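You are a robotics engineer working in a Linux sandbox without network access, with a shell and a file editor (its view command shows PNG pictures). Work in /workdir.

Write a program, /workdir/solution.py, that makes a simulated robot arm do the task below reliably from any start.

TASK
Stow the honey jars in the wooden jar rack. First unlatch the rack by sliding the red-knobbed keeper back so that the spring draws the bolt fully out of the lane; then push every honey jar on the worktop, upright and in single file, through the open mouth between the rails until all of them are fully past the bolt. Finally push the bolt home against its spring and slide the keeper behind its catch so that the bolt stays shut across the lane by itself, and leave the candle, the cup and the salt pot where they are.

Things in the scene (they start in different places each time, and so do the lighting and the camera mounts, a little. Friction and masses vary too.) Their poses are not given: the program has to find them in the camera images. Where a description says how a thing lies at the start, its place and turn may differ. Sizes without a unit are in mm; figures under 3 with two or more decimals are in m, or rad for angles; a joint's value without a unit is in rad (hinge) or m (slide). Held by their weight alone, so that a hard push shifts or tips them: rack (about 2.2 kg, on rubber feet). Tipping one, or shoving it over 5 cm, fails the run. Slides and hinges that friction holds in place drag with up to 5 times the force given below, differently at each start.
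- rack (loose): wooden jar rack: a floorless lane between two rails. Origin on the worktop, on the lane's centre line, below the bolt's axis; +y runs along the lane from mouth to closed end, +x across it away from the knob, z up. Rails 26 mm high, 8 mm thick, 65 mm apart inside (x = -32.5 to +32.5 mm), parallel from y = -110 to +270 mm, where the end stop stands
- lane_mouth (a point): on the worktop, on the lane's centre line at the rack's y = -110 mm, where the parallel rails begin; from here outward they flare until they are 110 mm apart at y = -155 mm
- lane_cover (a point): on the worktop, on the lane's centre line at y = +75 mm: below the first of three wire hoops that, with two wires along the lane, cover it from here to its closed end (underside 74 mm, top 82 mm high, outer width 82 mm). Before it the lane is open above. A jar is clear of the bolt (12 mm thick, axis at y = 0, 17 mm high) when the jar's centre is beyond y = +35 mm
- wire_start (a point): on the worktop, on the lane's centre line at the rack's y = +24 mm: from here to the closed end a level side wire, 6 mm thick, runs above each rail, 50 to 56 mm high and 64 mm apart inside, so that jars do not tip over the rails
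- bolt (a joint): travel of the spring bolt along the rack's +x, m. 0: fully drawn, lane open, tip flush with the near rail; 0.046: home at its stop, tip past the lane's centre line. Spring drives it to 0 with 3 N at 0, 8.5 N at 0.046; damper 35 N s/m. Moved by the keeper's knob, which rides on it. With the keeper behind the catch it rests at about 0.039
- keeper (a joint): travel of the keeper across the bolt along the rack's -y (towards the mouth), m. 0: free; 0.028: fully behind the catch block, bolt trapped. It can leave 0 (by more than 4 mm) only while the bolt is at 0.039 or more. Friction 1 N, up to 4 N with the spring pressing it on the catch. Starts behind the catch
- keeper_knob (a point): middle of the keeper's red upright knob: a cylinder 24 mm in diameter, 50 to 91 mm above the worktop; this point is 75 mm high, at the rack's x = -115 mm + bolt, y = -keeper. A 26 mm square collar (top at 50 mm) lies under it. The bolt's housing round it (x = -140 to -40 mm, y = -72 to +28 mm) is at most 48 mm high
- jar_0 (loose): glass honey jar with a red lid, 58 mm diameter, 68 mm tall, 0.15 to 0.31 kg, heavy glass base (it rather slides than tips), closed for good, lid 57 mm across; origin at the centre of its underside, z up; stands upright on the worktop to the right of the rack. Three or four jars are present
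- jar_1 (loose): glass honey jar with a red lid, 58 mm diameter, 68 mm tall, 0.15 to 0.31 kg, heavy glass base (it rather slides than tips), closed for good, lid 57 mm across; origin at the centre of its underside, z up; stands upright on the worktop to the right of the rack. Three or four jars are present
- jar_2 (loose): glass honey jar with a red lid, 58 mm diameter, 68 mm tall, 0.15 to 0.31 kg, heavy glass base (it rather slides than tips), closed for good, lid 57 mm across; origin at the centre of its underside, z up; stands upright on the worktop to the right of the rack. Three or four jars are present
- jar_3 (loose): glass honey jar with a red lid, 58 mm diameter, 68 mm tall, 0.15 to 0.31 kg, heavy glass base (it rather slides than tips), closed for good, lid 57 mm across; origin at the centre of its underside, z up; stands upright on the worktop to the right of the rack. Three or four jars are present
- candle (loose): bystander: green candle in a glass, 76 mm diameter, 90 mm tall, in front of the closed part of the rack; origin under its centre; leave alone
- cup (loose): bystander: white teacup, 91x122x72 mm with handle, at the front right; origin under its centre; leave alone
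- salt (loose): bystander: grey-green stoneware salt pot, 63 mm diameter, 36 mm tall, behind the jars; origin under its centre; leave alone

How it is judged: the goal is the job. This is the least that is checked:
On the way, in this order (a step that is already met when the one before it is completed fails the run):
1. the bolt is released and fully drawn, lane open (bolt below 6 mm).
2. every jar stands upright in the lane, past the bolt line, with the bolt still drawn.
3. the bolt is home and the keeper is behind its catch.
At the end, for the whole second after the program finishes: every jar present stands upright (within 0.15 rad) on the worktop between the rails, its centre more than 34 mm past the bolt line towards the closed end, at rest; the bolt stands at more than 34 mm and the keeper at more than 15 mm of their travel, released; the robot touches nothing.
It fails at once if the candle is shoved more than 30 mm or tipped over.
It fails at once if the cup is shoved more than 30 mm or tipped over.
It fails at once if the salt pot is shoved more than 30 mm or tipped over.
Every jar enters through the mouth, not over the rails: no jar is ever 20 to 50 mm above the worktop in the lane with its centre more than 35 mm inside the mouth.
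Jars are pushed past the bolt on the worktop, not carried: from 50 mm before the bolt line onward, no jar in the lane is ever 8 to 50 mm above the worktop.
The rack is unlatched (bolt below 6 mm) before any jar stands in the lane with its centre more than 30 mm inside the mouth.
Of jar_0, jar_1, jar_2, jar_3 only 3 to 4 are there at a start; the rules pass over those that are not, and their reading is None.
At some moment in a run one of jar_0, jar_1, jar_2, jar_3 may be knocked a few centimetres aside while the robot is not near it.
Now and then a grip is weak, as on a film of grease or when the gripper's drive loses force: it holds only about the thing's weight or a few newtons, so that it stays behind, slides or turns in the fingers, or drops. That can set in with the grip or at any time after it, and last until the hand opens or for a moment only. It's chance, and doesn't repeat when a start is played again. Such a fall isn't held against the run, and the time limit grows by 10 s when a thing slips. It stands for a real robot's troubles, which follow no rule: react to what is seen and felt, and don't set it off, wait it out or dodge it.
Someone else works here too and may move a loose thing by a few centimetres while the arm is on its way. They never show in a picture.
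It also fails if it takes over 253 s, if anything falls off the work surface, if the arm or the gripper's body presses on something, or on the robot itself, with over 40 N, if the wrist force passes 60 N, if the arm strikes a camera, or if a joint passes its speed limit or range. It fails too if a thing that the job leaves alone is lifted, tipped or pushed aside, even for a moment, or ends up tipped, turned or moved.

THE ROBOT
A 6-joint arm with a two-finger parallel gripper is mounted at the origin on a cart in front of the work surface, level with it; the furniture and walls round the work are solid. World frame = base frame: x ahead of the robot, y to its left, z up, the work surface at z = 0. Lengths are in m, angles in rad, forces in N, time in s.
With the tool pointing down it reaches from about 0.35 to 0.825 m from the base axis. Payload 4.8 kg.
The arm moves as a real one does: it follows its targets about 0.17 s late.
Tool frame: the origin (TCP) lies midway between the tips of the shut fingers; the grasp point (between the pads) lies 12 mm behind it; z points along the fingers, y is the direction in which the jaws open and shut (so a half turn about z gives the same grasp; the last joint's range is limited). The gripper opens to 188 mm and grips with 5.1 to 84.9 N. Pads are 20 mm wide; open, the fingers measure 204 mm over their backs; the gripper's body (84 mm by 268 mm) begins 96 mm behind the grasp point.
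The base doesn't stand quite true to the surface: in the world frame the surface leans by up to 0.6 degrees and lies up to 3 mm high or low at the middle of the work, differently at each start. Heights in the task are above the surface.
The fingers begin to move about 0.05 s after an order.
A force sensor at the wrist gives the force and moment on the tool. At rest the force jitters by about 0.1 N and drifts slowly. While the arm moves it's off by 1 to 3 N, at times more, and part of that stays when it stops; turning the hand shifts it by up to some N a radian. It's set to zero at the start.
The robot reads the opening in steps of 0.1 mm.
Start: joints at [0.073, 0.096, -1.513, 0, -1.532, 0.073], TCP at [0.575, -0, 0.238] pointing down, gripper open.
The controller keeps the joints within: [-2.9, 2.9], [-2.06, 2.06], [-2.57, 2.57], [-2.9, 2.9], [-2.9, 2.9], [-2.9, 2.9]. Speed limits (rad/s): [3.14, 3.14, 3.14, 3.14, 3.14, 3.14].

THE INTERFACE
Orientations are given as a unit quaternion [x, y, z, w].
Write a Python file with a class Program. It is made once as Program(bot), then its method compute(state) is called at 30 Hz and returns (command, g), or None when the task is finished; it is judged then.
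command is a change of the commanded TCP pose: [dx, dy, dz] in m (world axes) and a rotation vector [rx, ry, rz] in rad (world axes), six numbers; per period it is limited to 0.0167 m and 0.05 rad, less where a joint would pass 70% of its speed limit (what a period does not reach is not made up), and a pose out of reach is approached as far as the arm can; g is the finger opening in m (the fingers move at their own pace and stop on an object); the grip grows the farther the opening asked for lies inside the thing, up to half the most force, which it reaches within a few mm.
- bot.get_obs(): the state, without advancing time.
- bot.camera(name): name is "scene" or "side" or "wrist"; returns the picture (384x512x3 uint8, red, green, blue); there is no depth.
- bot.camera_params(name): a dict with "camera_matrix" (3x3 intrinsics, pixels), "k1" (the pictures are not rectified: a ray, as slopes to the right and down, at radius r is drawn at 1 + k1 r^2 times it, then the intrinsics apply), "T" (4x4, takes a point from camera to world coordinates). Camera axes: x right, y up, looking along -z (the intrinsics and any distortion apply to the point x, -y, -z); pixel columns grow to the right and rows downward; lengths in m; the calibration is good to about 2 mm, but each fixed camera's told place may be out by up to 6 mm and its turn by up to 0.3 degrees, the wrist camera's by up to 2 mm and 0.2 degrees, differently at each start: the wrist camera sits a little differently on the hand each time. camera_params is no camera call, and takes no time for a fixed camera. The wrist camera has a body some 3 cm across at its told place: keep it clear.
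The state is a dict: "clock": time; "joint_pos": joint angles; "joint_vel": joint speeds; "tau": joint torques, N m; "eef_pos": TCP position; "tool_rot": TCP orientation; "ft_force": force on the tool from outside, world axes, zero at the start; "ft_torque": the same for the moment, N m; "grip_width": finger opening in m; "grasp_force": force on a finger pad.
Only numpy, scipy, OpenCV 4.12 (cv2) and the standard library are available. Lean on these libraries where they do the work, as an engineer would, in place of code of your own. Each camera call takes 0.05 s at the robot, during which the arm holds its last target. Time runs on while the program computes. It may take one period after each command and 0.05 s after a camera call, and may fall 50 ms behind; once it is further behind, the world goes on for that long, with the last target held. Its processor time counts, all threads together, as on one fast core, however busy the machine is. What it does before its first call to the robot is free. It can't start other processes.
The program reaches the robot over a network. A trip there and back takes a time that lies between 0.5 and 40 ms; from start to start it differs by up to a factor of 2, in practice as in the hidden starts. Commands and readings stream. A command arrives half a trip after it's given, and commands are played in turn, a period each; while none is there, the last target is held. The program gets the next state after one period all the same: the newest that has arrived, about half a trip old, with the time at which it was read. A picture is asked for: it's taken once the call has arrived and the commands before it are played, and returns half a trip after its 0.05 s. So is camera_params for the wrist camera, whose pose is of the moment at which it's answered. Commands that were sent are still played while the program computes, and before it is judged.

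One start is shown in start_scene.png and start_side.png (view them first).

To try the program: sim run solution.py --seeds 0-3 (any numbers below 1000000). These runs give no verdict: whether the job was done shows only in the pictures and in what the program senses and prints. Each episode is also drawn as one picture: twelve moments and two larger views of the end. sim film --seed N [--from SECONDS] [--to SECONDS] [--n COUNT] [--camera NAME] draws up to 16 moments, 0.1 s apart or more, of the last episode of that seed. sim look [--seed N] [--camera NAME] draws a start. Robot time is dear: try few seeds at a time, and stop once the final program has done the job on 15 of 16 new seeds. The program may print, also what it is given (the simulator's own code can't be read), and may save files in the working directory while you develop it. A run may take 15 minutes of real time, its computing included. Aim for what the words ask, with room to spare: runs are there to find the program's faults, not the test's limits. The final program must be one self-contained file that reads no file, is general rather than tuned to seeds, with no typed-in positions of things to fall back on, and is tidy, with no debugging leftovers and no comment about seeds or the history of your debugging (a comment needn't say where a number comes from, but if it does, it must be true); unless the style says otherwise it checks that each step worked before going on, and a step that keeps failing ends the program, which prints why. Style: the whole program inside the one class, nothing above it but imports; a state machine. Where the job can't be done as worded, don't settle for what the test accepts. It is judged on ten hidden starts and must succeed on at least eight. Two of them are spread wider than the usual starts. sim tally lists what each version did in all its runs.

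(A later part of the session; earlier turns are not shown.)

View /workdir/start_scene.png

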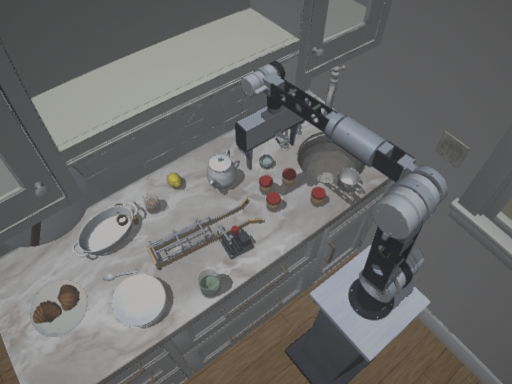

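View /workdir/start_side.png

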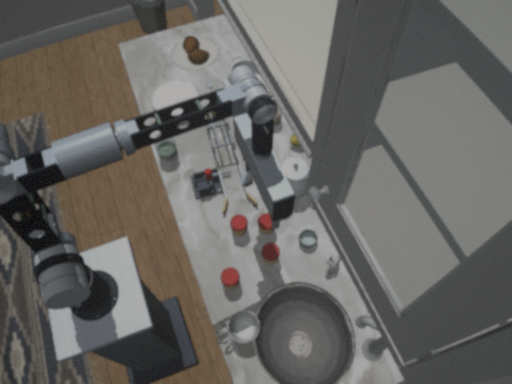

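```bash
cd /workdir && python3 - <<'E'
s=open('dev/explore.py').read()
s=s[:s.index('    def run(s)')].replace("Rt=R.from_euler('z',yaw)*s.R0","Rt=R.from_euler('y',-yaw)*s.R0").replace("/0.2,","/0.25,")
s+='''    def run(s):
        for p,yaw in (([.52,0,.24],0.07),([.52,-.03,.36],0.07),([.50,.17,.32],0.07)):
            yield from s.move(p,yaw)
            if p[2]>.3: s.snap()
        n=len([f for f in os.listdir('/workdir/dev') if f.startswith('ex_')])
        pickle.dump(s.data,open(f'/workdir/dev/ex_{n}_{os.getpid()}.pkl','wb'))
'''
open('dev/explore2.py','w').write(s)
E
time sim run dev/explore2.py --seeds 4-6; ls dev;  python3 -c "
import cv2,numpy as np,pickle,glob
o=[]
for f in sorted(glob.glob('dev/ex_*_*.pkl')):
  for d in pickle.load(open(f,'rb')):
    l=np.log(cv2.GaussianBlur(d['img'].astype('f4'),(0,0),0.7)+4);rb=l[...,0]-l[...,2];gr=l[...,1]-l[...,0]
    o.append(np.hstack([d['img'][...,::-1]]+[np.dstack([np.clip(128+(m-np.median(m[:200]))*k,0,255).astype('u1')]*3) for m,k in ((rb,500),(gr,1000))])[:300])
cv2.imwrite('m.png',np.vstack(o))"
```

View /workdir/m.png

```text
seed 4: ran (4.39 s)
  peaks (forces smoothed over 0.04 s; joint_speed as a share of its limit): {'wrist_N': 4.93, 'joint_speed': 0.23}
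  printed:
    1.66 [ 0.5206 -0.032   0.3656] [ 0.52 -0.03  0.36] [ 0.02 -0.08 -1.46 -0.   -1.7   0.02] [-0.18 -0.22 -1.69]
    2.97 [0.501  0.169  0.3272] [0.5  0.17 0.32] [ 0.42 -0.08 -1.53 -0.03 -1.63  0.42] [ 0.13  0.76 -1.5 ]
seed 5: ran (4.38 s)
  peaks (forces smoothed over 0.04 s; joint_speed as a share of its limit): {'wrist_N': 3.64, 'joint_speed': 0.23}
  printed:
    1.66 [ 0.5208 -0.034   0.3633] [ 0.52 -0.03  0.36] [ 0.02 -0.08 -1.46 -0.   -1.69  0.02] [0.2  0.07 0.03]
    2.97 [0.5012 0.1675 0.3249] [0.5  0.17 0.32] [ 0.42 -0.08 -1.53 -0.03 -1.62  0.42] [ 0.47 -0.32  0.12]
seed 6: ran (4.4 s)
  peaks (forces smoothed over 0.04 s; joint_speed as a share of its limit): {'wrist_N': 3.66, 'joint_speed': 0.23}
  printed:
    1.65 [ 0.5215 -0.0324  0.3633] [ 0.52 -0.03  0.36] [ 0.02 -0.08 -1.46 -0.   -1.69  0.02] [-0.19  0.12  0.09]
    2.97 [0.5019 0.1687 0.3249] [0.5  0.17 0.32] [ 0.42 -0.08 -1.53 -0.03 -1.62  0.42] [-0.07 -0.22 -0.12]
seed 4 drawn, picture: /workdir/pics/film_4_4.png
seed 5 drawn, picture: /workdir/pics/film_4_5.png
seed 6 drawn, picture: /workdir/pics/film_4_6.png
3 run
a.py
ex_0.pkl
ex_1_1221.pkl
ex_2_1222.pkl
ex_3_1219.pkl
explore.py
explore2.py
u.py

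real	0m51.258s
user	0m0.043s
sys	0m0.022s
```

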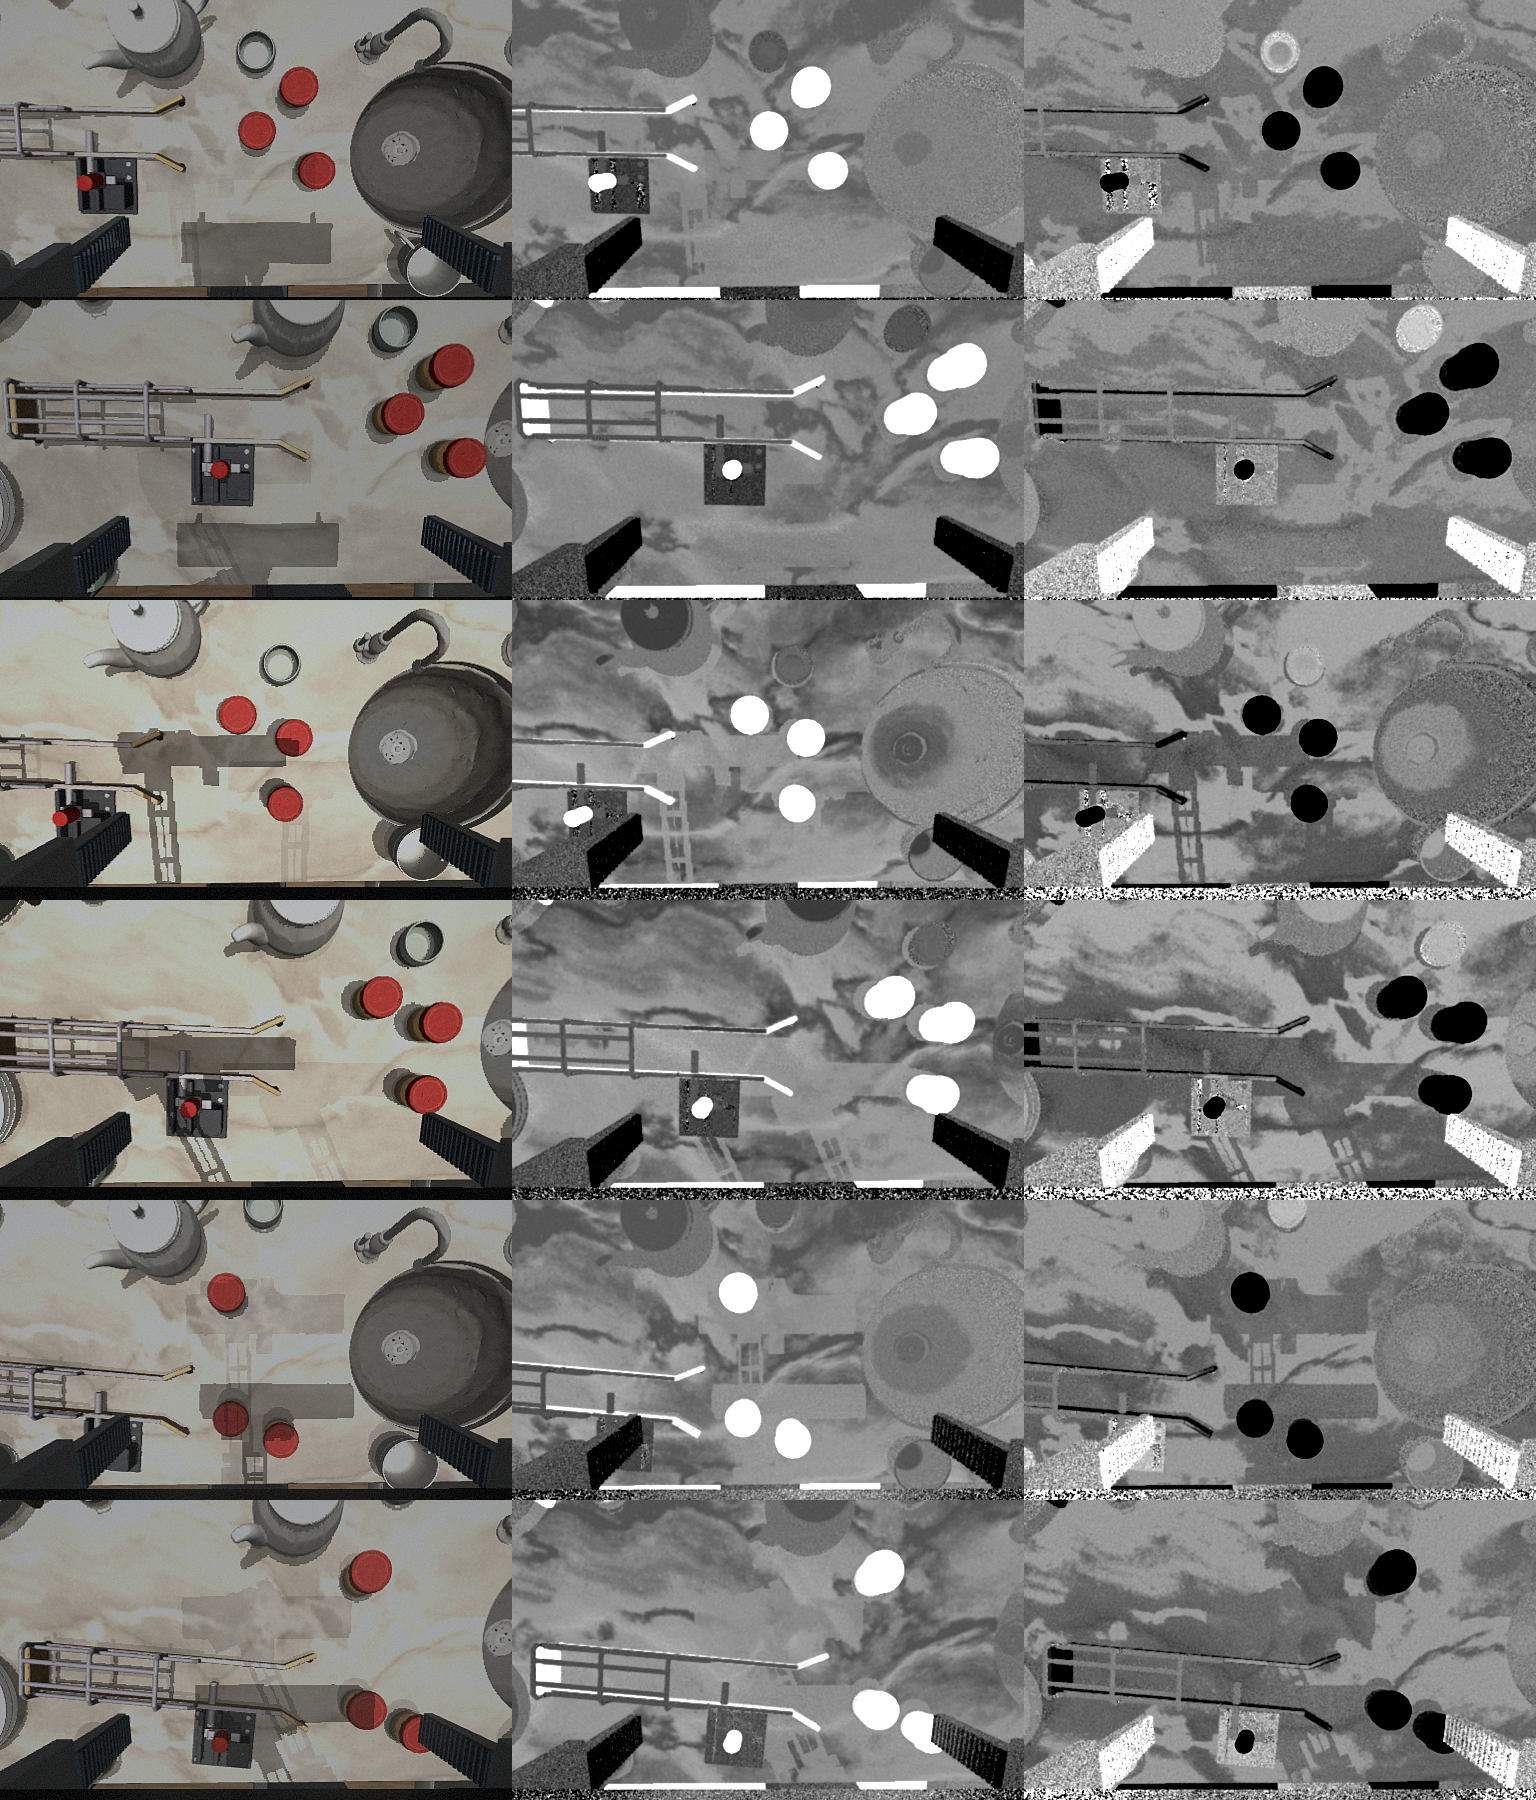

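```bash
cd /workdir && cat > solution.py <<'E'
import cv2
import numpy as np
from scipy import ndimage, optimize, sparse
from scipy.sparse import csgraph
from scipy.spatial.transform import Rotation


class Program:
    """Stows the honey jars in the rack: unlatch, push the jars in one by one, latch.

    A state machine. Each state is a generator that yields one command per period and
    returns the name of the next state. SURVEY measures the scene with the wrist camera,
    which checks the step before it, and picks the next step:

        SURVEY -> UNLATCH -> SURVEY
        SURVEY -> GRIP_JAR -> LINE_UP -> PUSH -> SURVEY
        SURVEY -> LATCH -> SURVEY -> DONE

    Jars are never lifted: one is slid to the mouth between the fingers, let go, and
    pushed down the lane with the shut fingers. Lengths are in m, angles in rad, forces in N.
    """

    DT = 1 / 30
    MAX_TRIES = 5

    # Upright red cylinders: radius, lower height, upper height.
    LID = (0.0285, 0.056, 0.068)
    KNOB = (0.012, 0.050, 0.091)
    JAR_RADIUS = 0.029
    # Bystanders near the jars: rim radius, rim height, radius to keep clear of.
    SALT = (0.031, 0.036, 0.034)
    CUP = (0.045, 0.072, 0.077)

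    # Rack frame.
    KNOB_X = -0.115
    BOLT_CAUGHT = 0.039
    BOLT_PRESSED = 0.043
    KEEPER_TRAVEL = 0.028
    LINE_UP_YS = (-0.140, -0.115, -0.090)
    PUSH_TO_Y = 0.053
    STOWED_Y = 0.042

    # Hand.
    WRIST_LENGTH = 0.37
    WRIST_MAX_X = 0.545      # keeps the wrist in front of the wall cabinets and the shelf
    HAND_MAX_X = 0.68        # keeps the hand off the tall things along the back of the worktop
    MAX_LEAN = 0.55
    FINGER = 0.008
    WIDE_OPEN = 0.188
    JAR_OPENING = 0.074
    KNOB_OPENING = 0.050
    PUSH_TILT = 0.09         # the fingertip leads, so that it meets the jar low down
    PUSH_STANDOFF = 0.047    # from the jar's centre to where the fingertips come down

    # Fingertip heights.
    JAR_HOVER_Z = 0.090
    JAR_GRIP_Z = 0.038
    PUSH_Z = 0.020
    KNOB_HOVER_Z = 0.115
    KNOB_GRIP_Z = 0.064

    # Fingertip positions from which the camera overlooks the two halves of the worktop.
    LEFT_VIEW = (0.49, 0.17, 0.32)
    RIGHT_VIEW = (0.52, -0.09, 0.35)
    VIEW_SHIFTS = ((0, 0), (-0.06, 0.05), (0.03, -0.06), (-0.06, -0.06), (0.03, 0.06))

    class Failure(Exception):
        """A step kept failing."""

    def __init__(self, bot):
        self.bot = bot
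        self.states = {
            "START": self.start, "SURVEY": self.survey, "UNLATCH": self.unlatch,
            "GRIP_JAR": self.grip_jar, "LINE_UP": self.line_up, "PUSH": self.push,
            "LATCH": self.latch,
        }
        self.state = "START"
        self.action = self.start()
        self.tries = {}
        self.trouble = "none noticed"

        self.obs = None
        self.pos = None          # commanded fingertip position
        self.angles = None       # commanded yaw, lean and tilt of the hand
        self.opening = self.WIDE_OPEN
        self.force_zero = np.zeros(3)

        self.rack_model = self.build_rack_model()
        self.rack = None         # x, y, yaw
        self.knob = None
        self.jars = []
        self.jar_count = 3
        self.stowed = 0
        self.bystanders = []     # (centre, radius)
        self.jar = None          # the jar being worked on
        self.path = None

    # ------------------------------------------------------------------ state machine

    def compute(self, state):
        self.obs = state
        while self.state not in ("DONE", "FAILED"):
            try:
                return next(self.action), self.opening
            except StopIteration as finished:
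                self.state = finished.value
                if self.state in self.states:
                    self.action = self.states[self.state]()
            except self.Failure as failure:
                print(f"Giving up in {self.state}: {failure}")
                self.state = "FAILED"
        return None

    def attempt(self, step):
        """Counts a try at a step and returns how many came before it."""
        before = self.tries.get(step, 0)
        if before >= self.MAX_TRIES:
            raise self.Failure(f"could not {step} in {before} tries (last trouble: {self.trouble})")
        self.tries[step] = before + 1
        return before

    def report(self, trouble):
        self.trouble = trouble
        print(f"{self.obs['clock']:.1f} s, {self.state}: {trouble}")

    def start(self):
        self.pos = np.array(self.obs["eef_pos"], float)
        self.angles = np.zeros(3)
        yield from self.move(self.pos - (0.04, 0, 0), self.angles)
        return "SURVEY"

    def survey(self):
        """Measures rack, latch, jars and bystanders, and decides what is left to do."""
        shift = np.r_[self.VIEW_SHIFTS[self.attempt("see the rack and all jars")], 0]
        self.opening = self.WIDE_OPEN
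        spot = self.LEFT_VIEW if self.rack is None else np.r_[self.to_world((-0.045, 0)), 0.30]
        left = yield from self.overlook(spot + shift)
        if not self.find_rack(left):
            self.report("the rack and its knob were not seen")
            return "SURVEY"
        right = yield from self.overlook(self.RIGHT_VIEW + shift)
        self.bystanders = self.find_rims(right, self.SALT) + self.find_rims(right, self.CUP)
        self.jars = self.merge([j for j in left["lids"] if self.is_stowed(j)],
                               self.merge(right["lids"], left["lids"]))
        if not self.jar_count <= len(self.jars) <= 4:
            self.report(f"{len(self.jars)} upright jars were seen, {self.jar_count} expected")
            return "SURVEY"
        self.jar_count = len(self.jars)
        del self.tries["see the rack and all jars"]

        self.stowed = sum(self.is_stowed(j) for j in self.jars)
        bolt, keeper = self.latch_travel()
        print(f"{self.obs['clock']:.1f} s: {self.stowed} of {self.jar_count} jars stowed, "
              f"bolt {1000 * bolt:.0f} mm, keeper {1000 * keeper:.0f} mm")
        if self.stowed == self.jar_count:
            return "DONE" if bolt > 0.034 and keeper > 0.021 else "LATCH"
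        if bolt > 0.006:
            return "UNLATCH"
        self.attempt(f"stow jar {self.stowed + 1}")
        waiting = [j for j in self.jars if not self.is_stowed(j)]
        entering = [j for j in waiting if self.can_push(j)]
        if entering:
            self.jar = min(entering, key=lambda j: self.to_rack(j)[1])
            return "PUSH"
        self.jar = min(waiting, key=lambda j: self.plan_path(j)[1] + self.plan_grip(j, j[0])[1])
        return "GRIP_JAR"

    def unlatch(self):
        """Eases the keeper off its catch, slides it back and lets the spring draw the bolt."""
        self.attempt("unlatch the rack")
        if (yield from self.grip_knob()):
            bolt, keeper = self.latch_travel()
            if bolt > 0.030:
                yield from self.drive_knob((1, 0), self.BOLT_PRESSED - self.BOLT_CAUGHT, 13)
            yield from self.drive_knob((0, 1), keeper + 0.002, 10)
        yield from self.withdraw(self.KNOB_OPENING, self.KNOB_HOVER_Z)
        return "SURVEY"

    def latch(self):
        """Pushes the bolt home and slides the keeper behind its catch."""
        self.attempt("latch the rack")
        if (yield from self.grip_knob()):
            bolt, keeper = self.latch_travel()
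            stroke = self.BOLT_PRESSED - (self.BOLT_CAUGHT if bolt > 0.030 else 0)
            travelled = yield from self.drive_knob((1, 0), stroke, 15)
            if travelled < stroke - 0.004:
                self.report("the bolt did not go home")
            else:
                yield from self.drive_knob((0, -1), self.KEEPER_TRAVEL - keeper, 10)
        yield from self.withdraw(self.KNOB_OPENING, self.KNOB_HOVER_Z)
        return "SURVEY"

    def grip_jar(self):
        """Checks from close above that the jar is still there, then takes it by its sides."""
        self.opening = self.JAR_OPENING
        for _ in range(3):
            self.path, _ = self.plan_path(self.jar)
            angles, _ = self.plan_grip(self.jar, self.path[:, 0].max())
            yield from self.move(self.tip_over(self.jar, angles, self.JAR_HOVER_Z), angles)
            shift = self.refresh_jars(self.look())
            if shift is None or shift < 0.007:
                break
        if shift is None or shift >= 0.007:
            self.report("the jar is not where it was seen")
            return "SURVEY"
        if (yield from self.descend(self.tip_over(self.jar, angles, self.JAR_GRIP_Z))):
            if (yield from self.close_on(2 * self.JAR_RADIUS, 0.002)):
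                return "LINE_UP"
        yield from self.withdraw(self.JAR_OPENING, self.JAR_HOVER_Z)
        return "SURVEY"

    def line_up(self):
        """Slides the held jar over the worktop to the mouth, lets go and checks its place."""
        arrived = yield from self.slide_jar(self.plan_path(self.jar)[0])
        yield from self.withdraw(self.JAR_OPENING, self.JAR_HOVER_Z)
        if not arrived:
            return "SURVEY"
        view = self.look()
        if self.refresh_jars(view) is None or not self.can_push(self.jar):
            self.report("the jar does not stand ready in the mouth")
            return "SURVEY"
        return "PUSH"

    def push(self):
        """Pushes the jar, and the file ahead of it, past the bolt with the shut fingers."""
        self.opening = 0.0
        x, y = self.to_rack(self.jar)
        begin = self.to_world((x, y - self.PUSH_STANDOFF))
        end = self.to_world((0, self.PUSH_TO_Y - self.JAR_RADIUS - self.FINGER))
        yaw = self.rack[2]
        angles = np.array([yaw, self.lean_for(max(begin[0], end[0]), yaw), self.PUSH_TILT])
        yield from self.move(np.r_[begin, self.JAR_HOVER_Z], angles)
        yield from self.wait_for_fingers()
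        if (yield from self.descend(np.r_[begin, self.PUSH_Z])):
            if not (yield from self.move(np.r_[end, self.PUSH_Z], speed=0.06, limit=18)):
                self.report("the jars are stuck in the lane")
            yield from self.move(self.pos - np.r_[self.turn((0, 0.010), yaw), 0], settle=False)
        yield from self.move(np.r_[self.pos[:2], self.KNOB_HOVER_Z], settle=False)
        return "SURVEY"

    # ------------------------------------------------------------------ handling

    def overlook(self, spot):
        spot = np.array([min(spot[0], self.WRIST_MAX_X), spot[1], spot[2]])
        yield from self.move(spot, (0, 0.07, 0))
        yield from self.wait_for_fingers()
        return self.look()

    def grip_knob(self):
        self.opening = self.KNOB_OPENING
        yaw = self.rack[2]
        angles = np.array([yaw, self.lean_for(self.to_world((-0.065, 0))[0], yaw), 0])
        yield from self.move(np.r_[self.knob, self.KNOB_HOVER_Z], angles)
        yield from self.wait_for_fingers()
        near = [k for k in self.find_knobs(self.look()) if np.linalg.norm(k - self.knob) < 0.007]
        if not near:
            self.report("the knob is not where it was seen")
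            return False
        if not (yield from self.descend(self.tip_over(near[0], angles, self.KNOB_GRIP_Z))):
            return False
        return (yield from self.close_on(2 * self.KNOB[0], 0.005))

    def descend(self, target):
        """Lines up above the target and goes down to it; False if something is in the way."""
        yield from self.move(np.r_[target[:2], self.pos[2]])
        self.force_zero = np.array(self.obs["ft_force"])
        free = yield from self.move(target, speed=0.04, limit=8)
        if not free:
            self.report("the fingers met something on the way down")
        return free

    def close_on(self, width, squeeze):
        """Shuts the fingers gently, letting the hand centre itself; True if the thing is held."""
        self.force_zero = np.array(self.obs["ft_force"])
        jaw = np.r_[self.turn((0, 1), self.angles[0]), 0]
        for opening in np.r_[np.linspace(width + 0.010, width - squeeze, 20), [width - squeeze] * 10]:
            self.opening = opening
            yield self.step(self.pos + jaw * self.give(self.force() @ jaw))
        held = self.holds(width)
        if not held:
            self.report("the fingers shut on nothing or on the wrong thing")
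        return held

    def holds(self, width):
        return self.obs["grasp_force"] > 1 and abs(self.obs["grip_width"] - width) < 0.004

    def withdraw(self, opening, height):
        self.opening = opening
        yield from self.wait_for_fingers()
        yield from self.move(np.r_[self.pos[:2], height], speed=0.12)

    def drive_knob(self, direction, distance, limit):
        """Moves the held knob along a rack direction up to a distance or a resisting force.

        Returns the distance that the hand travelled.
        """
        along = np.r_[self.turn(direction, self.rack[2]), 0]
        origin = np.array(self.obs["eef_pos"])
        travelled = 0.0
        for _ in range(int(7 / self.DT)):
            travelled = (self.obs["eef_pos"] - origin) @ along
            if not self.holds(2 * self.KNOB[0]):
                self.report("the knob slipped out of the fingers")
                break
            if travelled > distance - 0.0007 or -self.force() @ along > limit:
                break
            speed = np.clip(1.5 * (distance - travelled), 0.003, 0.02)
            yield self.step(self.pos + (along * speed + (0, 0, 0)) * self.DT
                            + (0, 0, self.give(self.force()[2])))
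        yield from self.wait(0.25)
        return travelled

    def slide_jar(self, path):
        """Leads the held jar along a path, turning the hand into line with the lane."""
        offset = self.pos[:2] - path[0]
        first_yaw, last_yaw = self.angles[0], self.rack[2]
        length = np.r_[0, np.cumsum(np.linalg.norm(np.diff(path, axis=0), axis=1))]
        arrived = True
        for share in self.profile(max(length[-1] / 0.06, abs(last_yaw - first_yaw) / 0.6)):
            force = self.force()
            if not self.holds(2 * self.JAR_RADIUS):
                self.report("the jar slipped out of the fingers")
                arrived = False
                break
            if np.linalg.norm(force[:2]) > 12:
                self.report("the jar ran into something")
                yield from self.relieve()
                arrived = False
                break
            point = np.array([np.interp(share * length[-1], length, axis) for axis in path.T])
            turned = share * (last_yaw - first_yaw)
            height = np.clip(self.pos[2] + self.give(force[2] - 2),
                             self.JAR_GRIP_Z - 0.005, self.JAR_GRIP_Z + 0.005)
            yield self.step(np.r_[point + self.turn(offset, turned), height],
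                            (first_yaw + turned, *self.angles[1:]))
        yield from self.wait(0.3)
        self.jars = self.others(self.jar) + [path[-1]]
        self.jar = path[-1]
        return arrived

    # ------------------------------------------------------------------ motion

    @staticmethod
    def orientation(angles):
        """Hand pointing down, then tilted along the jaws, leant back about them, and yawed."""
        yaw, lean, tilt = angles
        return Rotation.from_euler("ZYX", (yaw, -lean, np.pi + tilt))

    def lean_for(self, x, yaw):
        """The lean that holds the wrist back when the fingertips reach out to x."""
        return np.arcsin(np.clip((x - self.WRIST_MAX_X) / (self.WRIST_LENGTH * np.cos(yaw)), 0, 1))

    def tip_over(self, centre, angles, height):
        """Fingertip position at which the leaning pads straddle an upright cylinder."""
        return np.r_[centre + self.turn((0.014 * np.tan(angles[1]), 0), angles[0]), height]

    def step(self, pos, angles=None):
        """The command that takes the commanded pose to the given one."""
        angles = self.angles if angles is None else np.array(angles, float)
        rotation = self.orientation(angles) * self.orientation(self.angles).inv()
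        command = np.r_[pos - self.pos, rotation.as_rotvec()]
        self.pos, self.angles = np.array(pos, float), angles
        return command

    def profile(self, duration):
        """Shares of a move, one per period, at an even pace with soft ends."""
        ramp = np.hanning(11)
        pace = np.convolve(np.ones(int(duration / self.DT) + 1), ramp[1:-1])
        return np.cumsum(pace) / pace.sum()

    def move(self, pos, angles=None, speed=0.25, limit=None, settle=True):
        """Moves in a straight line; stops and returns False if the force passes the limit."""
        first_pos, first_angles = self.pos, self.angles
        way = pos - first_pos
        swing = np.zeros(3) if angles is None else angles - first_angles
        shares = self.profile(max(np.linalg.norm(way) / speed, np.linalg.norm(swing) / 0.9))
        for share in np.r_[shares, np.ones(10 if settle else 0)]:
            if limit is not None and np.linalg.norm(self.force()) > limit:
                yield from self.relieve()
                return False
            yield self.step(first_pos + share * way, first_angles + share * swing)
        if settle and limit is None:
            yield self.trim()
        return True

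    def trim(self):
        """The command that cancels the standing error between commanded and measured pose."""
        error = self.orientation(self.angles) * Rotation.from_quat(self.obs["tool_rot"]).inv()
        return np.r_[np.clip(self.pos - self.obs["eef_pos"], -0.009, 0.009),
                     np.clip(error.as_rotvec(), -0.02, 0.02)]

    def relieve(self):
        """Takes the target back to where the hand is, so that it stops pressing."""
        back = self.obs["eef_pos"] - self.pos
        periods = int(np.linalg.norm(back) / 0.012) + 1
        for _ in range(periods):
            yield self.step(self.pos + back / periods)
        yield from self.wait(0.3)

    def wait(self, duration):
        for _ in range(round(duration / self.DT)):
            yield np.zeros(6)

    def wait_for_fingers(self):
        for _ in range(int(2.5 / self.DT)):
            if abs(self.obs["grip_width"] - self.opening) < 0.003:
                break
            yield np.zeros(6)

    def force(self):
        return self.obs["ft_force"] - self.force_zero

    def give(self, force):
        """How far to yield in one period to a force beyond the sensor's error."""
        return np.clip(0.0004 * (force - np.clip(force, -1.5, 1.5)), -0.006, 0.006) * self.DT

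    # ------------------------------------------------------------------ planning

    @staticmethod
    def turn(points, angle):
        points = np.asarray(points, float)
        x, y = points[..., 0], points[..., 1]
        cos, sin = np.cos(angle), np.sin(angle)
        return np.stack([cos * x - sin * y, sin * x + cos * y], -1)

    @staticmethod
    def segment_distance(points, begin, end):
        span, offset = np.subtract(end, begin), np.subtract(points, begin)
        share = np.clip((offset * span).sum(-1) / ((span * span).sum(-1) + 1e-12), 0, 1)
        return np.linalg.norm(offset - share[..., None] * span, axis=-1)

    def to_world(self, points):
        return self.turn(points, self.rack[2]) + self.rack[:2]

    def to_rack(self, points):
        return self.turn(points - self.rack[:2], -self.rack[2])

    def latch_travel(self):
        x, y = self.to_rack(self.knob)
        return x - self.KNOB_X, -y

    def others(self, jar):
        return [j for j in self.jars if np.linalg.norm(j - jar) > 0.02]

    def is_stowed(self, jar):
        x, y = self.to_rack(jar)
        return abs(x) < 0.015 and self.STOWED_Y < y < 0.27

    def room_behind(self, spot, others):
        """Whether the shut fingers can come down behind a jar at this spot of the rack frame."""
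        tip = self.to_world(spot - np.array((0, self.PUSH_STANDOFF + 0.003)))
        discs = [(j, self.JAR_RADIUS) for j in others] + self.bystanders
        return all(np.linalg.norm(centre - tip) > radius + 0.018 for centre, radius in discs)

    def can_push(self, jar):
        spot = self.to_rack(jar)
        return abs(spot[0]) < 0.012 and spot[1] > -0.155 and self.room_behind(spot, self.others(jar))

    @staticmethod
    def crowding(gap):
        """A cost that rises steeply as a gap closes."""
        return np.exp(-np.maximum(gap, -0.05) / 0.005)

    def plan_path(self, jar):
        """The cheapest way for a jar over the worktop into the mouth, and its cost."""
        others = self.others(jar)
        goal_y = next((y for y in self.LINE_UP_YS if self.room_behind(np.array((0, y)), others)),
                      self.LINE_UP_YS[-1])
        start, goal = self.to_rack(jar), np.array((0, goal_y))
        cell = 0.005
        xs = np.arange(min(start[0], 0) - 0.08, max(start[0], 0) + 0.08, cell)
        ys = np.arange(min(start[1] - 0.01, -0.22), max(start[1], goal_y) + 0.01, cell)
        grid = np.stack(np.meshgrid(xs, ys, indexing="ij"), -1).reshape(-1, 2)
        world = self.to_world(grid)

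        cost = 1 + self.crowding(self.HAND_MAX_X - world[:, 0] - self.JAR_RADIUS)
        walls = [((-0.14, -0.068), (-0.04, -0.068))]
        for side in (-1, 1):
            walls += [((side * 0.0365, 0.27), (side * 0.0365, -0.11)),
                      ((side * 0.0365, -0.11), (side * 0.059, -0.156))]
        for begin, end in walls:
            cost += 20 * self.crowding(self.segment_distance(grid, begin, end) - 0.004 - self.JAR_RADIUS)
        for centre, radius in [(j, self.JAR_RADIUS - 0.005) for j in others] + self.bystanders:
            gap = np.linalg.norm(world - centre, axis=1) - radius - self.JAR_RADIUS - self.FINGER
            cost += 20 * self.crowding(gap)

        index = np.arange(len(grid)).reshape(len(xs), len(ys))
        padded = np.pad(index, 2, constant_values=-1)
        edges = []
        for i, j in ((1, 0), (0, 1), (1, 1), (1, -1), (2, 1), (2, -1), (1, 2), (1, -2)):
            neighbour = padded[2 + i:2 + i + len(xs), 2 + j:2 + j + len(ys)]
            a, b = index[neighbour >= 0], neighbour[neighbour >= 0]
            edges.append((cell * np.hypot(i, j) * (cost[a] + cost[b]) / 2, a, b))
        weight, a, b = map(np.concatenate, zip(*edges))
        node, last = (np.argmin(np.linalg.norm(grid - p, axis=1)) for p in (start, goal))
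        total, onward = csgraph.dijkstra(sparse.csr_matrix((weight, (a, b)), (len(grid),) * 2),
                                         directed=False, indices=last, return_predecessors=True)
        nodes = [node]
        while nodes[-1] != last:
            nodes.append(onward[nodes[-1]])
        inner = ndimage.gaussian_filter1d(grid[nodes], 1.2, axis=0, mode="nearest")[1:-1]
        return self.to_world(np.vstack([start, inner, goal])), total[node]

    def plan_grip(self, jar, farthest_x):
        """The hand's angles that leave fingers and body most room round a jar, and their cost."""
        discs = [(j, self.JAR_RADIUS) for j in self.others(jar)] + self.bystanders
        options = []
        for yaw in np.linspace(-1.5, 1.5, 41):
            lean = self.lean_for(farthest_x, yaw)
            cost = 0.03 * abs(yaw - self.rack[2]) + 100 * max(lean - self.MAX_LEAN, 0)
            lean = min(lean, self.MAX_LEAN)
            reach = (jar[0] + (0.042 * np.cos(lean) - 0.094 * np.sin(lean)) * np.cos(yaw)
                     + 0.134 * abs(np.sin(yaw)))
            cost += 0.1 * self.crowding(self.HAND_MAX_X - reach)
            half = 0.010 + 0.016 * np.tan(lean)
            for side in (-1, 1):
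                across = side * (self.JAR_OPENING + self.FINGER) / 2
                begin, end = jar + self.turn([(-half, across), (half, across)], yaw)
                for centre, radius in discs:
                    gap = self.segment_distance(centre, begin, end) - radius - self.FINGER / 2
                    cost += 0.5 * self.crowding(gap)
            options.append((np.array([yaw, lean, 0]), cost))
        return min(options, key=lambda option: option[1])

    # ------------------------------------------------------------------ vision

    def look(self):
        return self.analyse(self.bot.camera("wrist"), self.bot.camera_params("wrist"))

    def analyse(self, picture, params):
        """A view: the camera's model, the picture, its red parts and the jar lids in it."""
        rgb = cv2.GaussianBlur(picture.astype(np.float32), (0, 0), 0.6)
        r, g, b = cv2.split(rgb)
        red = ((r - g > 0.45 * r + 3) & (g - b < 0.15 * r + 3)).astype(np.uint8)
        view = {"K": np.array(params["camera_matrix"]), "k1": params["k1"], "T": np.array(params["T"]),
                "log": np.log(rgb + 4), "red": cv2.morphologyEx(red, cv2.MORPH_OPEN, np.ones((2, 2)), anchor=(0, 0)) if False else red}
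        view["lids"] = self.find_lids(view)
        return view

    @staticmethod
    def project(view, xy, z):
        points = np.concatenate([xy, np.broadcast_to(z, xy.shape[:-1])[..., None]], -1)
        local = (points - view["T"][:3, 3]) @ view["T"][:3, :3]
        slopes = local[..., :2] / local[..., 2:] * (-1, 1)
        slopes = slopes * (1 + view["k1"] * (slopes ** 2).sum(-1, keepdims=True))
        return slopes * np.diag(view["K"])[:2] + view["K"][:2, 2]

    @staticmethod
    def back_project(view, pixels, z):
        slopes = cv2.undistortPoints(np.array(pixels, float).reshape(-1, 1, 2), view["K"],
                                     np.array([view["k1"], 0, 0, 0])).reshape(-1, 2)
        rays = np.c_[slopes * (1, -1), -np.ones(len(slopes))] @ view["T"][:3, :3].T
        eye = view["T"][:3, 3]
        return eye[:2] + rays[:, :2] * (z - eye[2]) / rays[:, 2:]

    def plan_view(self, view, image, z, cell):
        """The image laid on the level plane at height z, and the world position of each cell."""
        corners = self.back_project(view, [(0, 0), (511, 0), (0, 300), (511, 300)], z)
        axes = [np.arange(low, high, cell) for low, high in zip(corners.min(0), corners.max(0))]
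        grid = np.stack(np.meshgrid(*axes), -1)
        pixels = self.project(view, grid, z).astype(np.float32)
        return cv2.remap(image.astype(np.float32), pixels, None, cv2.INTER_LINEAR), grid

    @staticmethod
    def peaks(score, grid, threshold, spacing):
        score, found = score.copy(), []
        while score.max() > threshold:
            found.append(grid[np.unravel_index(score.argmax(), score.shape)])
            score[np.linalg.norm(grid - found[-1], axis=-1) < spacing] = threshold
        return found

    def fit_cylinder(self, view, outline, guess, shape):
        """Centre of the upright cylinder whose silhouette best fits the outline pixels near it."""
        radius, low, high = shape
        bottom, top = (self.back_project(view, outline, z) for z in (low, high))

        def misfit(centre, chosen):
            return self.segment_distance(centre, bottom[chosen], top[chosen]) - radius

        for band in (0.007, 0.003):
            near = np.abs(misfit(guess, slice(None))) < band
            if near.sum() < 15:
                return None
            guess = optimize.least_squares(misfit, guess, args=(near,), loss="cauchy",
                                           f_scale=0.001, x_scale=0.001, max_nfev=20).x
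        return guess

    @staticmethod
    def outline(mask):
        """Points midway between neighbouring pixels inside and outside the mask."""
        return np.vstack([np.argwhere(mask[1:] != mask[:-1]) + (0.5, 0),
                          np.argwhere(mask[:, 1:] != mask[:, :-1]) + (0, 0.5)])[:, ::-1]

    def find_lids(self, view):
        cell = 0.002
        radius, low, high = self.LID
        red, grid = self.plan_view(view, view["red"], (low + high) / 2, cell)
        size = 2 * round(radius / cell) + 1
        disc = cv2.getStructuringElement(cv2.MORPH_ELLIPSE, (size, size)).astype(np.float32)
        cover = cv2.filter2D(red, -1, disc / disc.sum(), borderType=cv2.BORDER_CONSTANT)
        outline = self.outline(view["red"])
        lids = [self.fit_cylinder(view, outline, guess, self.LID)
                for guess in self.peaks(cover, grid, 0.48, 0.048)]
        return self.merge([], [lid for lid in lids if lid is not None])

    def find_knobs(self, view):
        """Red blobs of the knob's size that are not part of a lid."""
        count, labels, stats, centroids = cv2.connectedComponentsWithStats(view["red"])
        height = np.mean(self.KNOB[1:])
        pixel = (view["T"][2, 3] - height) / view["K"][0, 0]
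        knobs = []
        for label in range(1, count):
            if not 3e-4 < stats[label, cv2.CC_STAT_AREA] * pixel ** 2 < 15e-4:
                continue
            guess = self.back_project(view, centroids[label], height)[0]
            if all(np.linalg.norm(guess - lid) > 0.035 for lid in view["lids"]):
                knobs.append(self.fit_cylinder(view, self.outline(labels == label), guess, self.KNOB))
        return [knob for knob in knobs if knob is not None]

    def find_rims(self, view, shape):
        """Round rims of a bystander's size and height, as discs to keep clear of."""
        cell = 0.002
        radius, height, keep_clear = shape
        shade, grid = self.plan_view(view, view["log"].mean(-1), height, cell)
        slope = cv2.Sobel(shade, -1, 1, 0) + 1j * cv2.Sobel(shade, -1, 0, 1)
        edges = slope ** 2 / (np.abs(slope) ** 2 + 0.3 ** 2)
        steps = np.arange(-30, 31) * cell
        offsets = steps + 1j * steps[:, None]
        ring = np.abs(np.abs(offsets) - radius) < 0.0025
        kernel = ring * np.exp(2j * np.angle(offsets)) / ring.sum()
        score = cv2.filter2D(edges.real.copy(), -1, kernel.real.copy()) \
            + cv2.filter2D(edges.imag.copy(), -1, kernel.imag.copy())
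        return [(centre, keep_clear) for centre in self.peaks(score, grid, 0.33, radius)
                if all(np.linalg.norm(centre - lid) > 0.045 for lid in view["lids"])]

    @staticmethod
    def build_rack_model():
        """Rows of x, y, z, weight, material (0 steel, 1 wood): bars count for, their flanks against."""
        bars = [((-0.035, y), (0.035, y), 0.080, 0, 1) for y in (0.075, 0.170)]
        for side in (-1, 1):
            bars += [((side * 0.0365, -0.108), (side * 0.0365, 0.015), 0.026, 0, 1),
                     ((side * 0.016, 0.085), (side * 0.016, 0.255), 0.078, 0, 0.5),
                     ((side * 0.0375, -0.113), (side * 0.058, -0.154), 0.016, 1, 2)]
        rows = []
        for begin, end, z, material, weight in bars:
            span = np.subtract(end, begin)
            length = np.linalg.norm(span)
            normal = np.array([-span[1], span[0]]) / length
            for point in np.linspace(begin, end, int(length / 0.005)):
                for offset, share in ((0, 1), (-0.008, -0.5), (0.008, -0.5)):
                    rows.append((*(point + offset * normal), z, weight * share, material))
        model = np.array(rows)
        model[:, 3] /= model[:, 3].clip(0).sum()
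        return model

    def find_rack(self, view):
        """Fits the rack's model to the steel and wood in the picture, starting from the knob."""
        yellow = view["log"] @ np.float32([0.5, 0.5, -1])
        yellow -= np.median(yellow[:220])
        materials = np.stack([np.clip(-yellow / 0.12, 0, 1),
                              np.clip(yellow / 0.15 - 1, 0, 1) * (1 - view["red"])])
        materials = ndimage.gaussian_filter(materials, (0, 1.3, 1.3))
        model = self.rack_model

        def score(poses):
            poses = np.atleast_2d(poses)
            pixels = self.project(view, self.turn(model[:, :2], poses[:, 2:]) + poses[:, None, :2], model[:, 2])
            where = [np.broadcast_to(model[:, 4], pixels.shape[:2]), pixels[..., 1], pixels[..., 0]]
            return ndimage.map_coordinates(materials, where, order=1) @ model[:, 3]

        yaws = np.arange(-0.8, 0.8, 0.015)
        rests = [(self.KNOB_X, 0)] + [(self.KNOB_X + self.BOLT_CAUGHT, -keeper)
                                      for keeper in np.linspace(0.004, self.KEEPER_TRAVEL, 4)]
        best = (0.15, None, None)
        for knob in self.find_knobs(view):
            for rest in rests:
                poses = np.c_[knob - self.turn(rest, yaws), yaws]
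                pose = poses[score(poses).argmax()]
                simplex = pose + np.vstack([np.zeros(3), np.diag([0.003, 0.003, 0.015])])
                fit = optimize.minimize(lambda p: -score(p)[0], pose, method="Nelder-Mead",
                                        options={"initial_simplex": simplex, "xatol": 3e-4, "fatol": 1e-3})
                if -fit.fun > best[0]:
                    best = (-fit.fun, fit.x, knob)
        self.rack_score = best[0]
        if best[1] is None:
            return False
        _, self.rack, self.knob = best
        return True

    @staticmethod
    def merge(preferred, more):
        """The preferred jars and those of the others that are not among them."""
        jars = list(preferred)
        for jar in more:
            if all(np.linalg.norm(jar - known) > 0.04 for known in jars):
                jars.append(jar)
        return jars

    def refresh_jars(self, view):
        """Updates the jars from a close view; returns how far the chosen one has shifted."""
        lids = [lid for lid in view["lids"] if np.linalg.norm(lid - self.jar) < 0.045]
        if not lids:
            return None
        before = self.jar
        self.jar = min(lids, key=lambda lid: np.linalg.norm(lid - before))
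        self.jars = self.merge(view["lids"], self.others(before))
        return np.linalg.norm(self.jar - before)
E
python3 - <<'E'
s=open('/workdir/solution.py').read()
s=s.replace('cv2.morphologyEx(red, cv2.MORPH_OPEN, np.ones((2, 2)), anchor=(0, 0)) if False else red','red').replace("(along * speed + (0, 0, 0)) * self.DT\n                            +","along * speed * self.DT +")
open('/workdir/solution.py','w').write(s)
E
cat > dev/v.py <<'E'
import sys,glob,time; sys.path.insert(0,'/workdir')
from u import *
from solution import Program
def draw(P,d,rack=True,sc=1.8):
    t=time.process_time();v=P.analyse(d['img'],d['par']);t1=time.process_time()
    im=cv2.resize(d['img'][:305,:,::-1],None,fx=sc,fy=sc,interpolation=cv2.INTER_CUBIC)
    def pts(xy,z,c):
        for p in P.project(v,xy,z): cv2.circle(im,tuple(np.round((p+.5)*sc-.5).astype(int)),1,c,-1)
    a=np.linspace(0,6.28,30);C=np.c_[np.cos(a),np.sin(a)]
    for l in v['lids']: pts(l+.0285*C,.068,(0,255,0))
    for l in P.find_knobs(v): pts(l+.012*C,.091,(255,255,0))
    t2=time.process_time()
    for sh in (P.SALT,P.CUP):
        for c,_ in P.find_rims(v,sh): pts(c+sh[0]*C,sh[1],(0,255,255))
    t3=time.process_time()
    s=''
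    if rack and P.find_rack(v):
        m=P.rack_model[P.rack_model[:,3]>0]; pts(P.to_world(m[:,:2]),m[:,2],(255,0,255))
        s=f"{P.rack} {getattr(P,'rack_score',0):.2f} latch {np.array(P.latch_travel())*1000}"
    print(s,np.round(v['lids'],4).tolist(),np.round([t1-t,t3-t2,time.process_time()-t3],2))
    return im
def sheet(o,fn,n=2):
    while len(o)%n:o.append(o[0]*0)
    cv2.imwrite(fn,np.vstack([np.hstack(o[i:i+n]) for i in range(0,len(o),n)]))
if __name__=='__main__':
    P=Program(None);o=[]
    for f in sorted(glob.glob('dev/ex_*.pkl')):
        for d in pickle.load(open(f,'rb')):
            if d['cam']=='wrist': o.append(draw(P,d))
    sheet([o[1]]+o[3:4]+o[5:],'m.png')
E
python3 dev/v.py
```

View /workdir/m.png

```text
[ 0.6033  0.1954 -0.103 ] 0.43 latch [37.3455 26.581 ] [[0.5091, -0.0288], [0.5693, -0.1208], [0.5949, -0.0317]] [0.06 0.11 0.22]
[ 0.6036  0.1985 -0.1084] 0.32 latch [37.7039 26.7932] [[0.4142, -0.1147], [0.5934, -0.0308], [0.508, -0.0277], [0.5674, -0.1203]] [0.11 0.11 0.11]
[ 0.6046  0.1956 -0.1082] 0.46 latch [37.9731 27.1114] [[0.4154, -0.1153], [0.5688, -0.1208], [0.5942, -0.0316], [0.5093, -0.0283]] [0.08 0.11 0.1 ]
[ 0.6071  0.1946 -0.1059] 0.61 latch [38.234  27.0664] [[0.4171, -0.1167], [0.5974, -0.0317], [0.5117, -0.0289], [0.5718, -0.1226]] [0.07 0.11 0.09]
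[ 0.6058  0.1935 -0.107 ] 0.61 latch [38.1457 26.3453] [[0.5962, -0.0321], [0.5108, -0.0283], [0.4168, -0.1188]] [0.05 0.08 0.2 ]
[ 0.5959  0.2506 -0.0248] 0.35 latch [37.9882 23.8348] [[0.6598, -0.0904], [0.5343, -0.1201], [0.5952, -0.0276]] [0.07 0.15 0.09]
[ 0.5981  0.2482 -0.0227] 0.47 latch [38.2178 24.317 ] [[0.6623, -0.0927], [0.5975, -0.0289], [0.5363, -0.1224]] [0.06 0.13 0.1 ]
[ 0.5411  0.2891 -0.0407] 0.30 latch [38.0345 22.1077] [[0.4815, -0.0743], [0.6181, 0.0001], [0.5841, -0.0862]] [0.07 0.16 0.09]
[ 0.5427  0.2873 -0.0444] 0.59 latch [38.6752 22.6262] [[0.584, -0.0833], [0.4815, -0.0737], [0.6198, 0.0021]] [0.06 0.13 0.1 ]
 [[0.4222, -0.0654], [0.652, 0.0193], [0.4586, 0.0136]] [0.09 0.17 0.01]
[ 0.4926  0.2422 -0.0937] 0.57 latch [33.7551 21.0947] [[0.6561, 0.0149], [0.4558, 0.0086], [0.4208, -0.0724]] [0.05 0.11 0.1 ]
```

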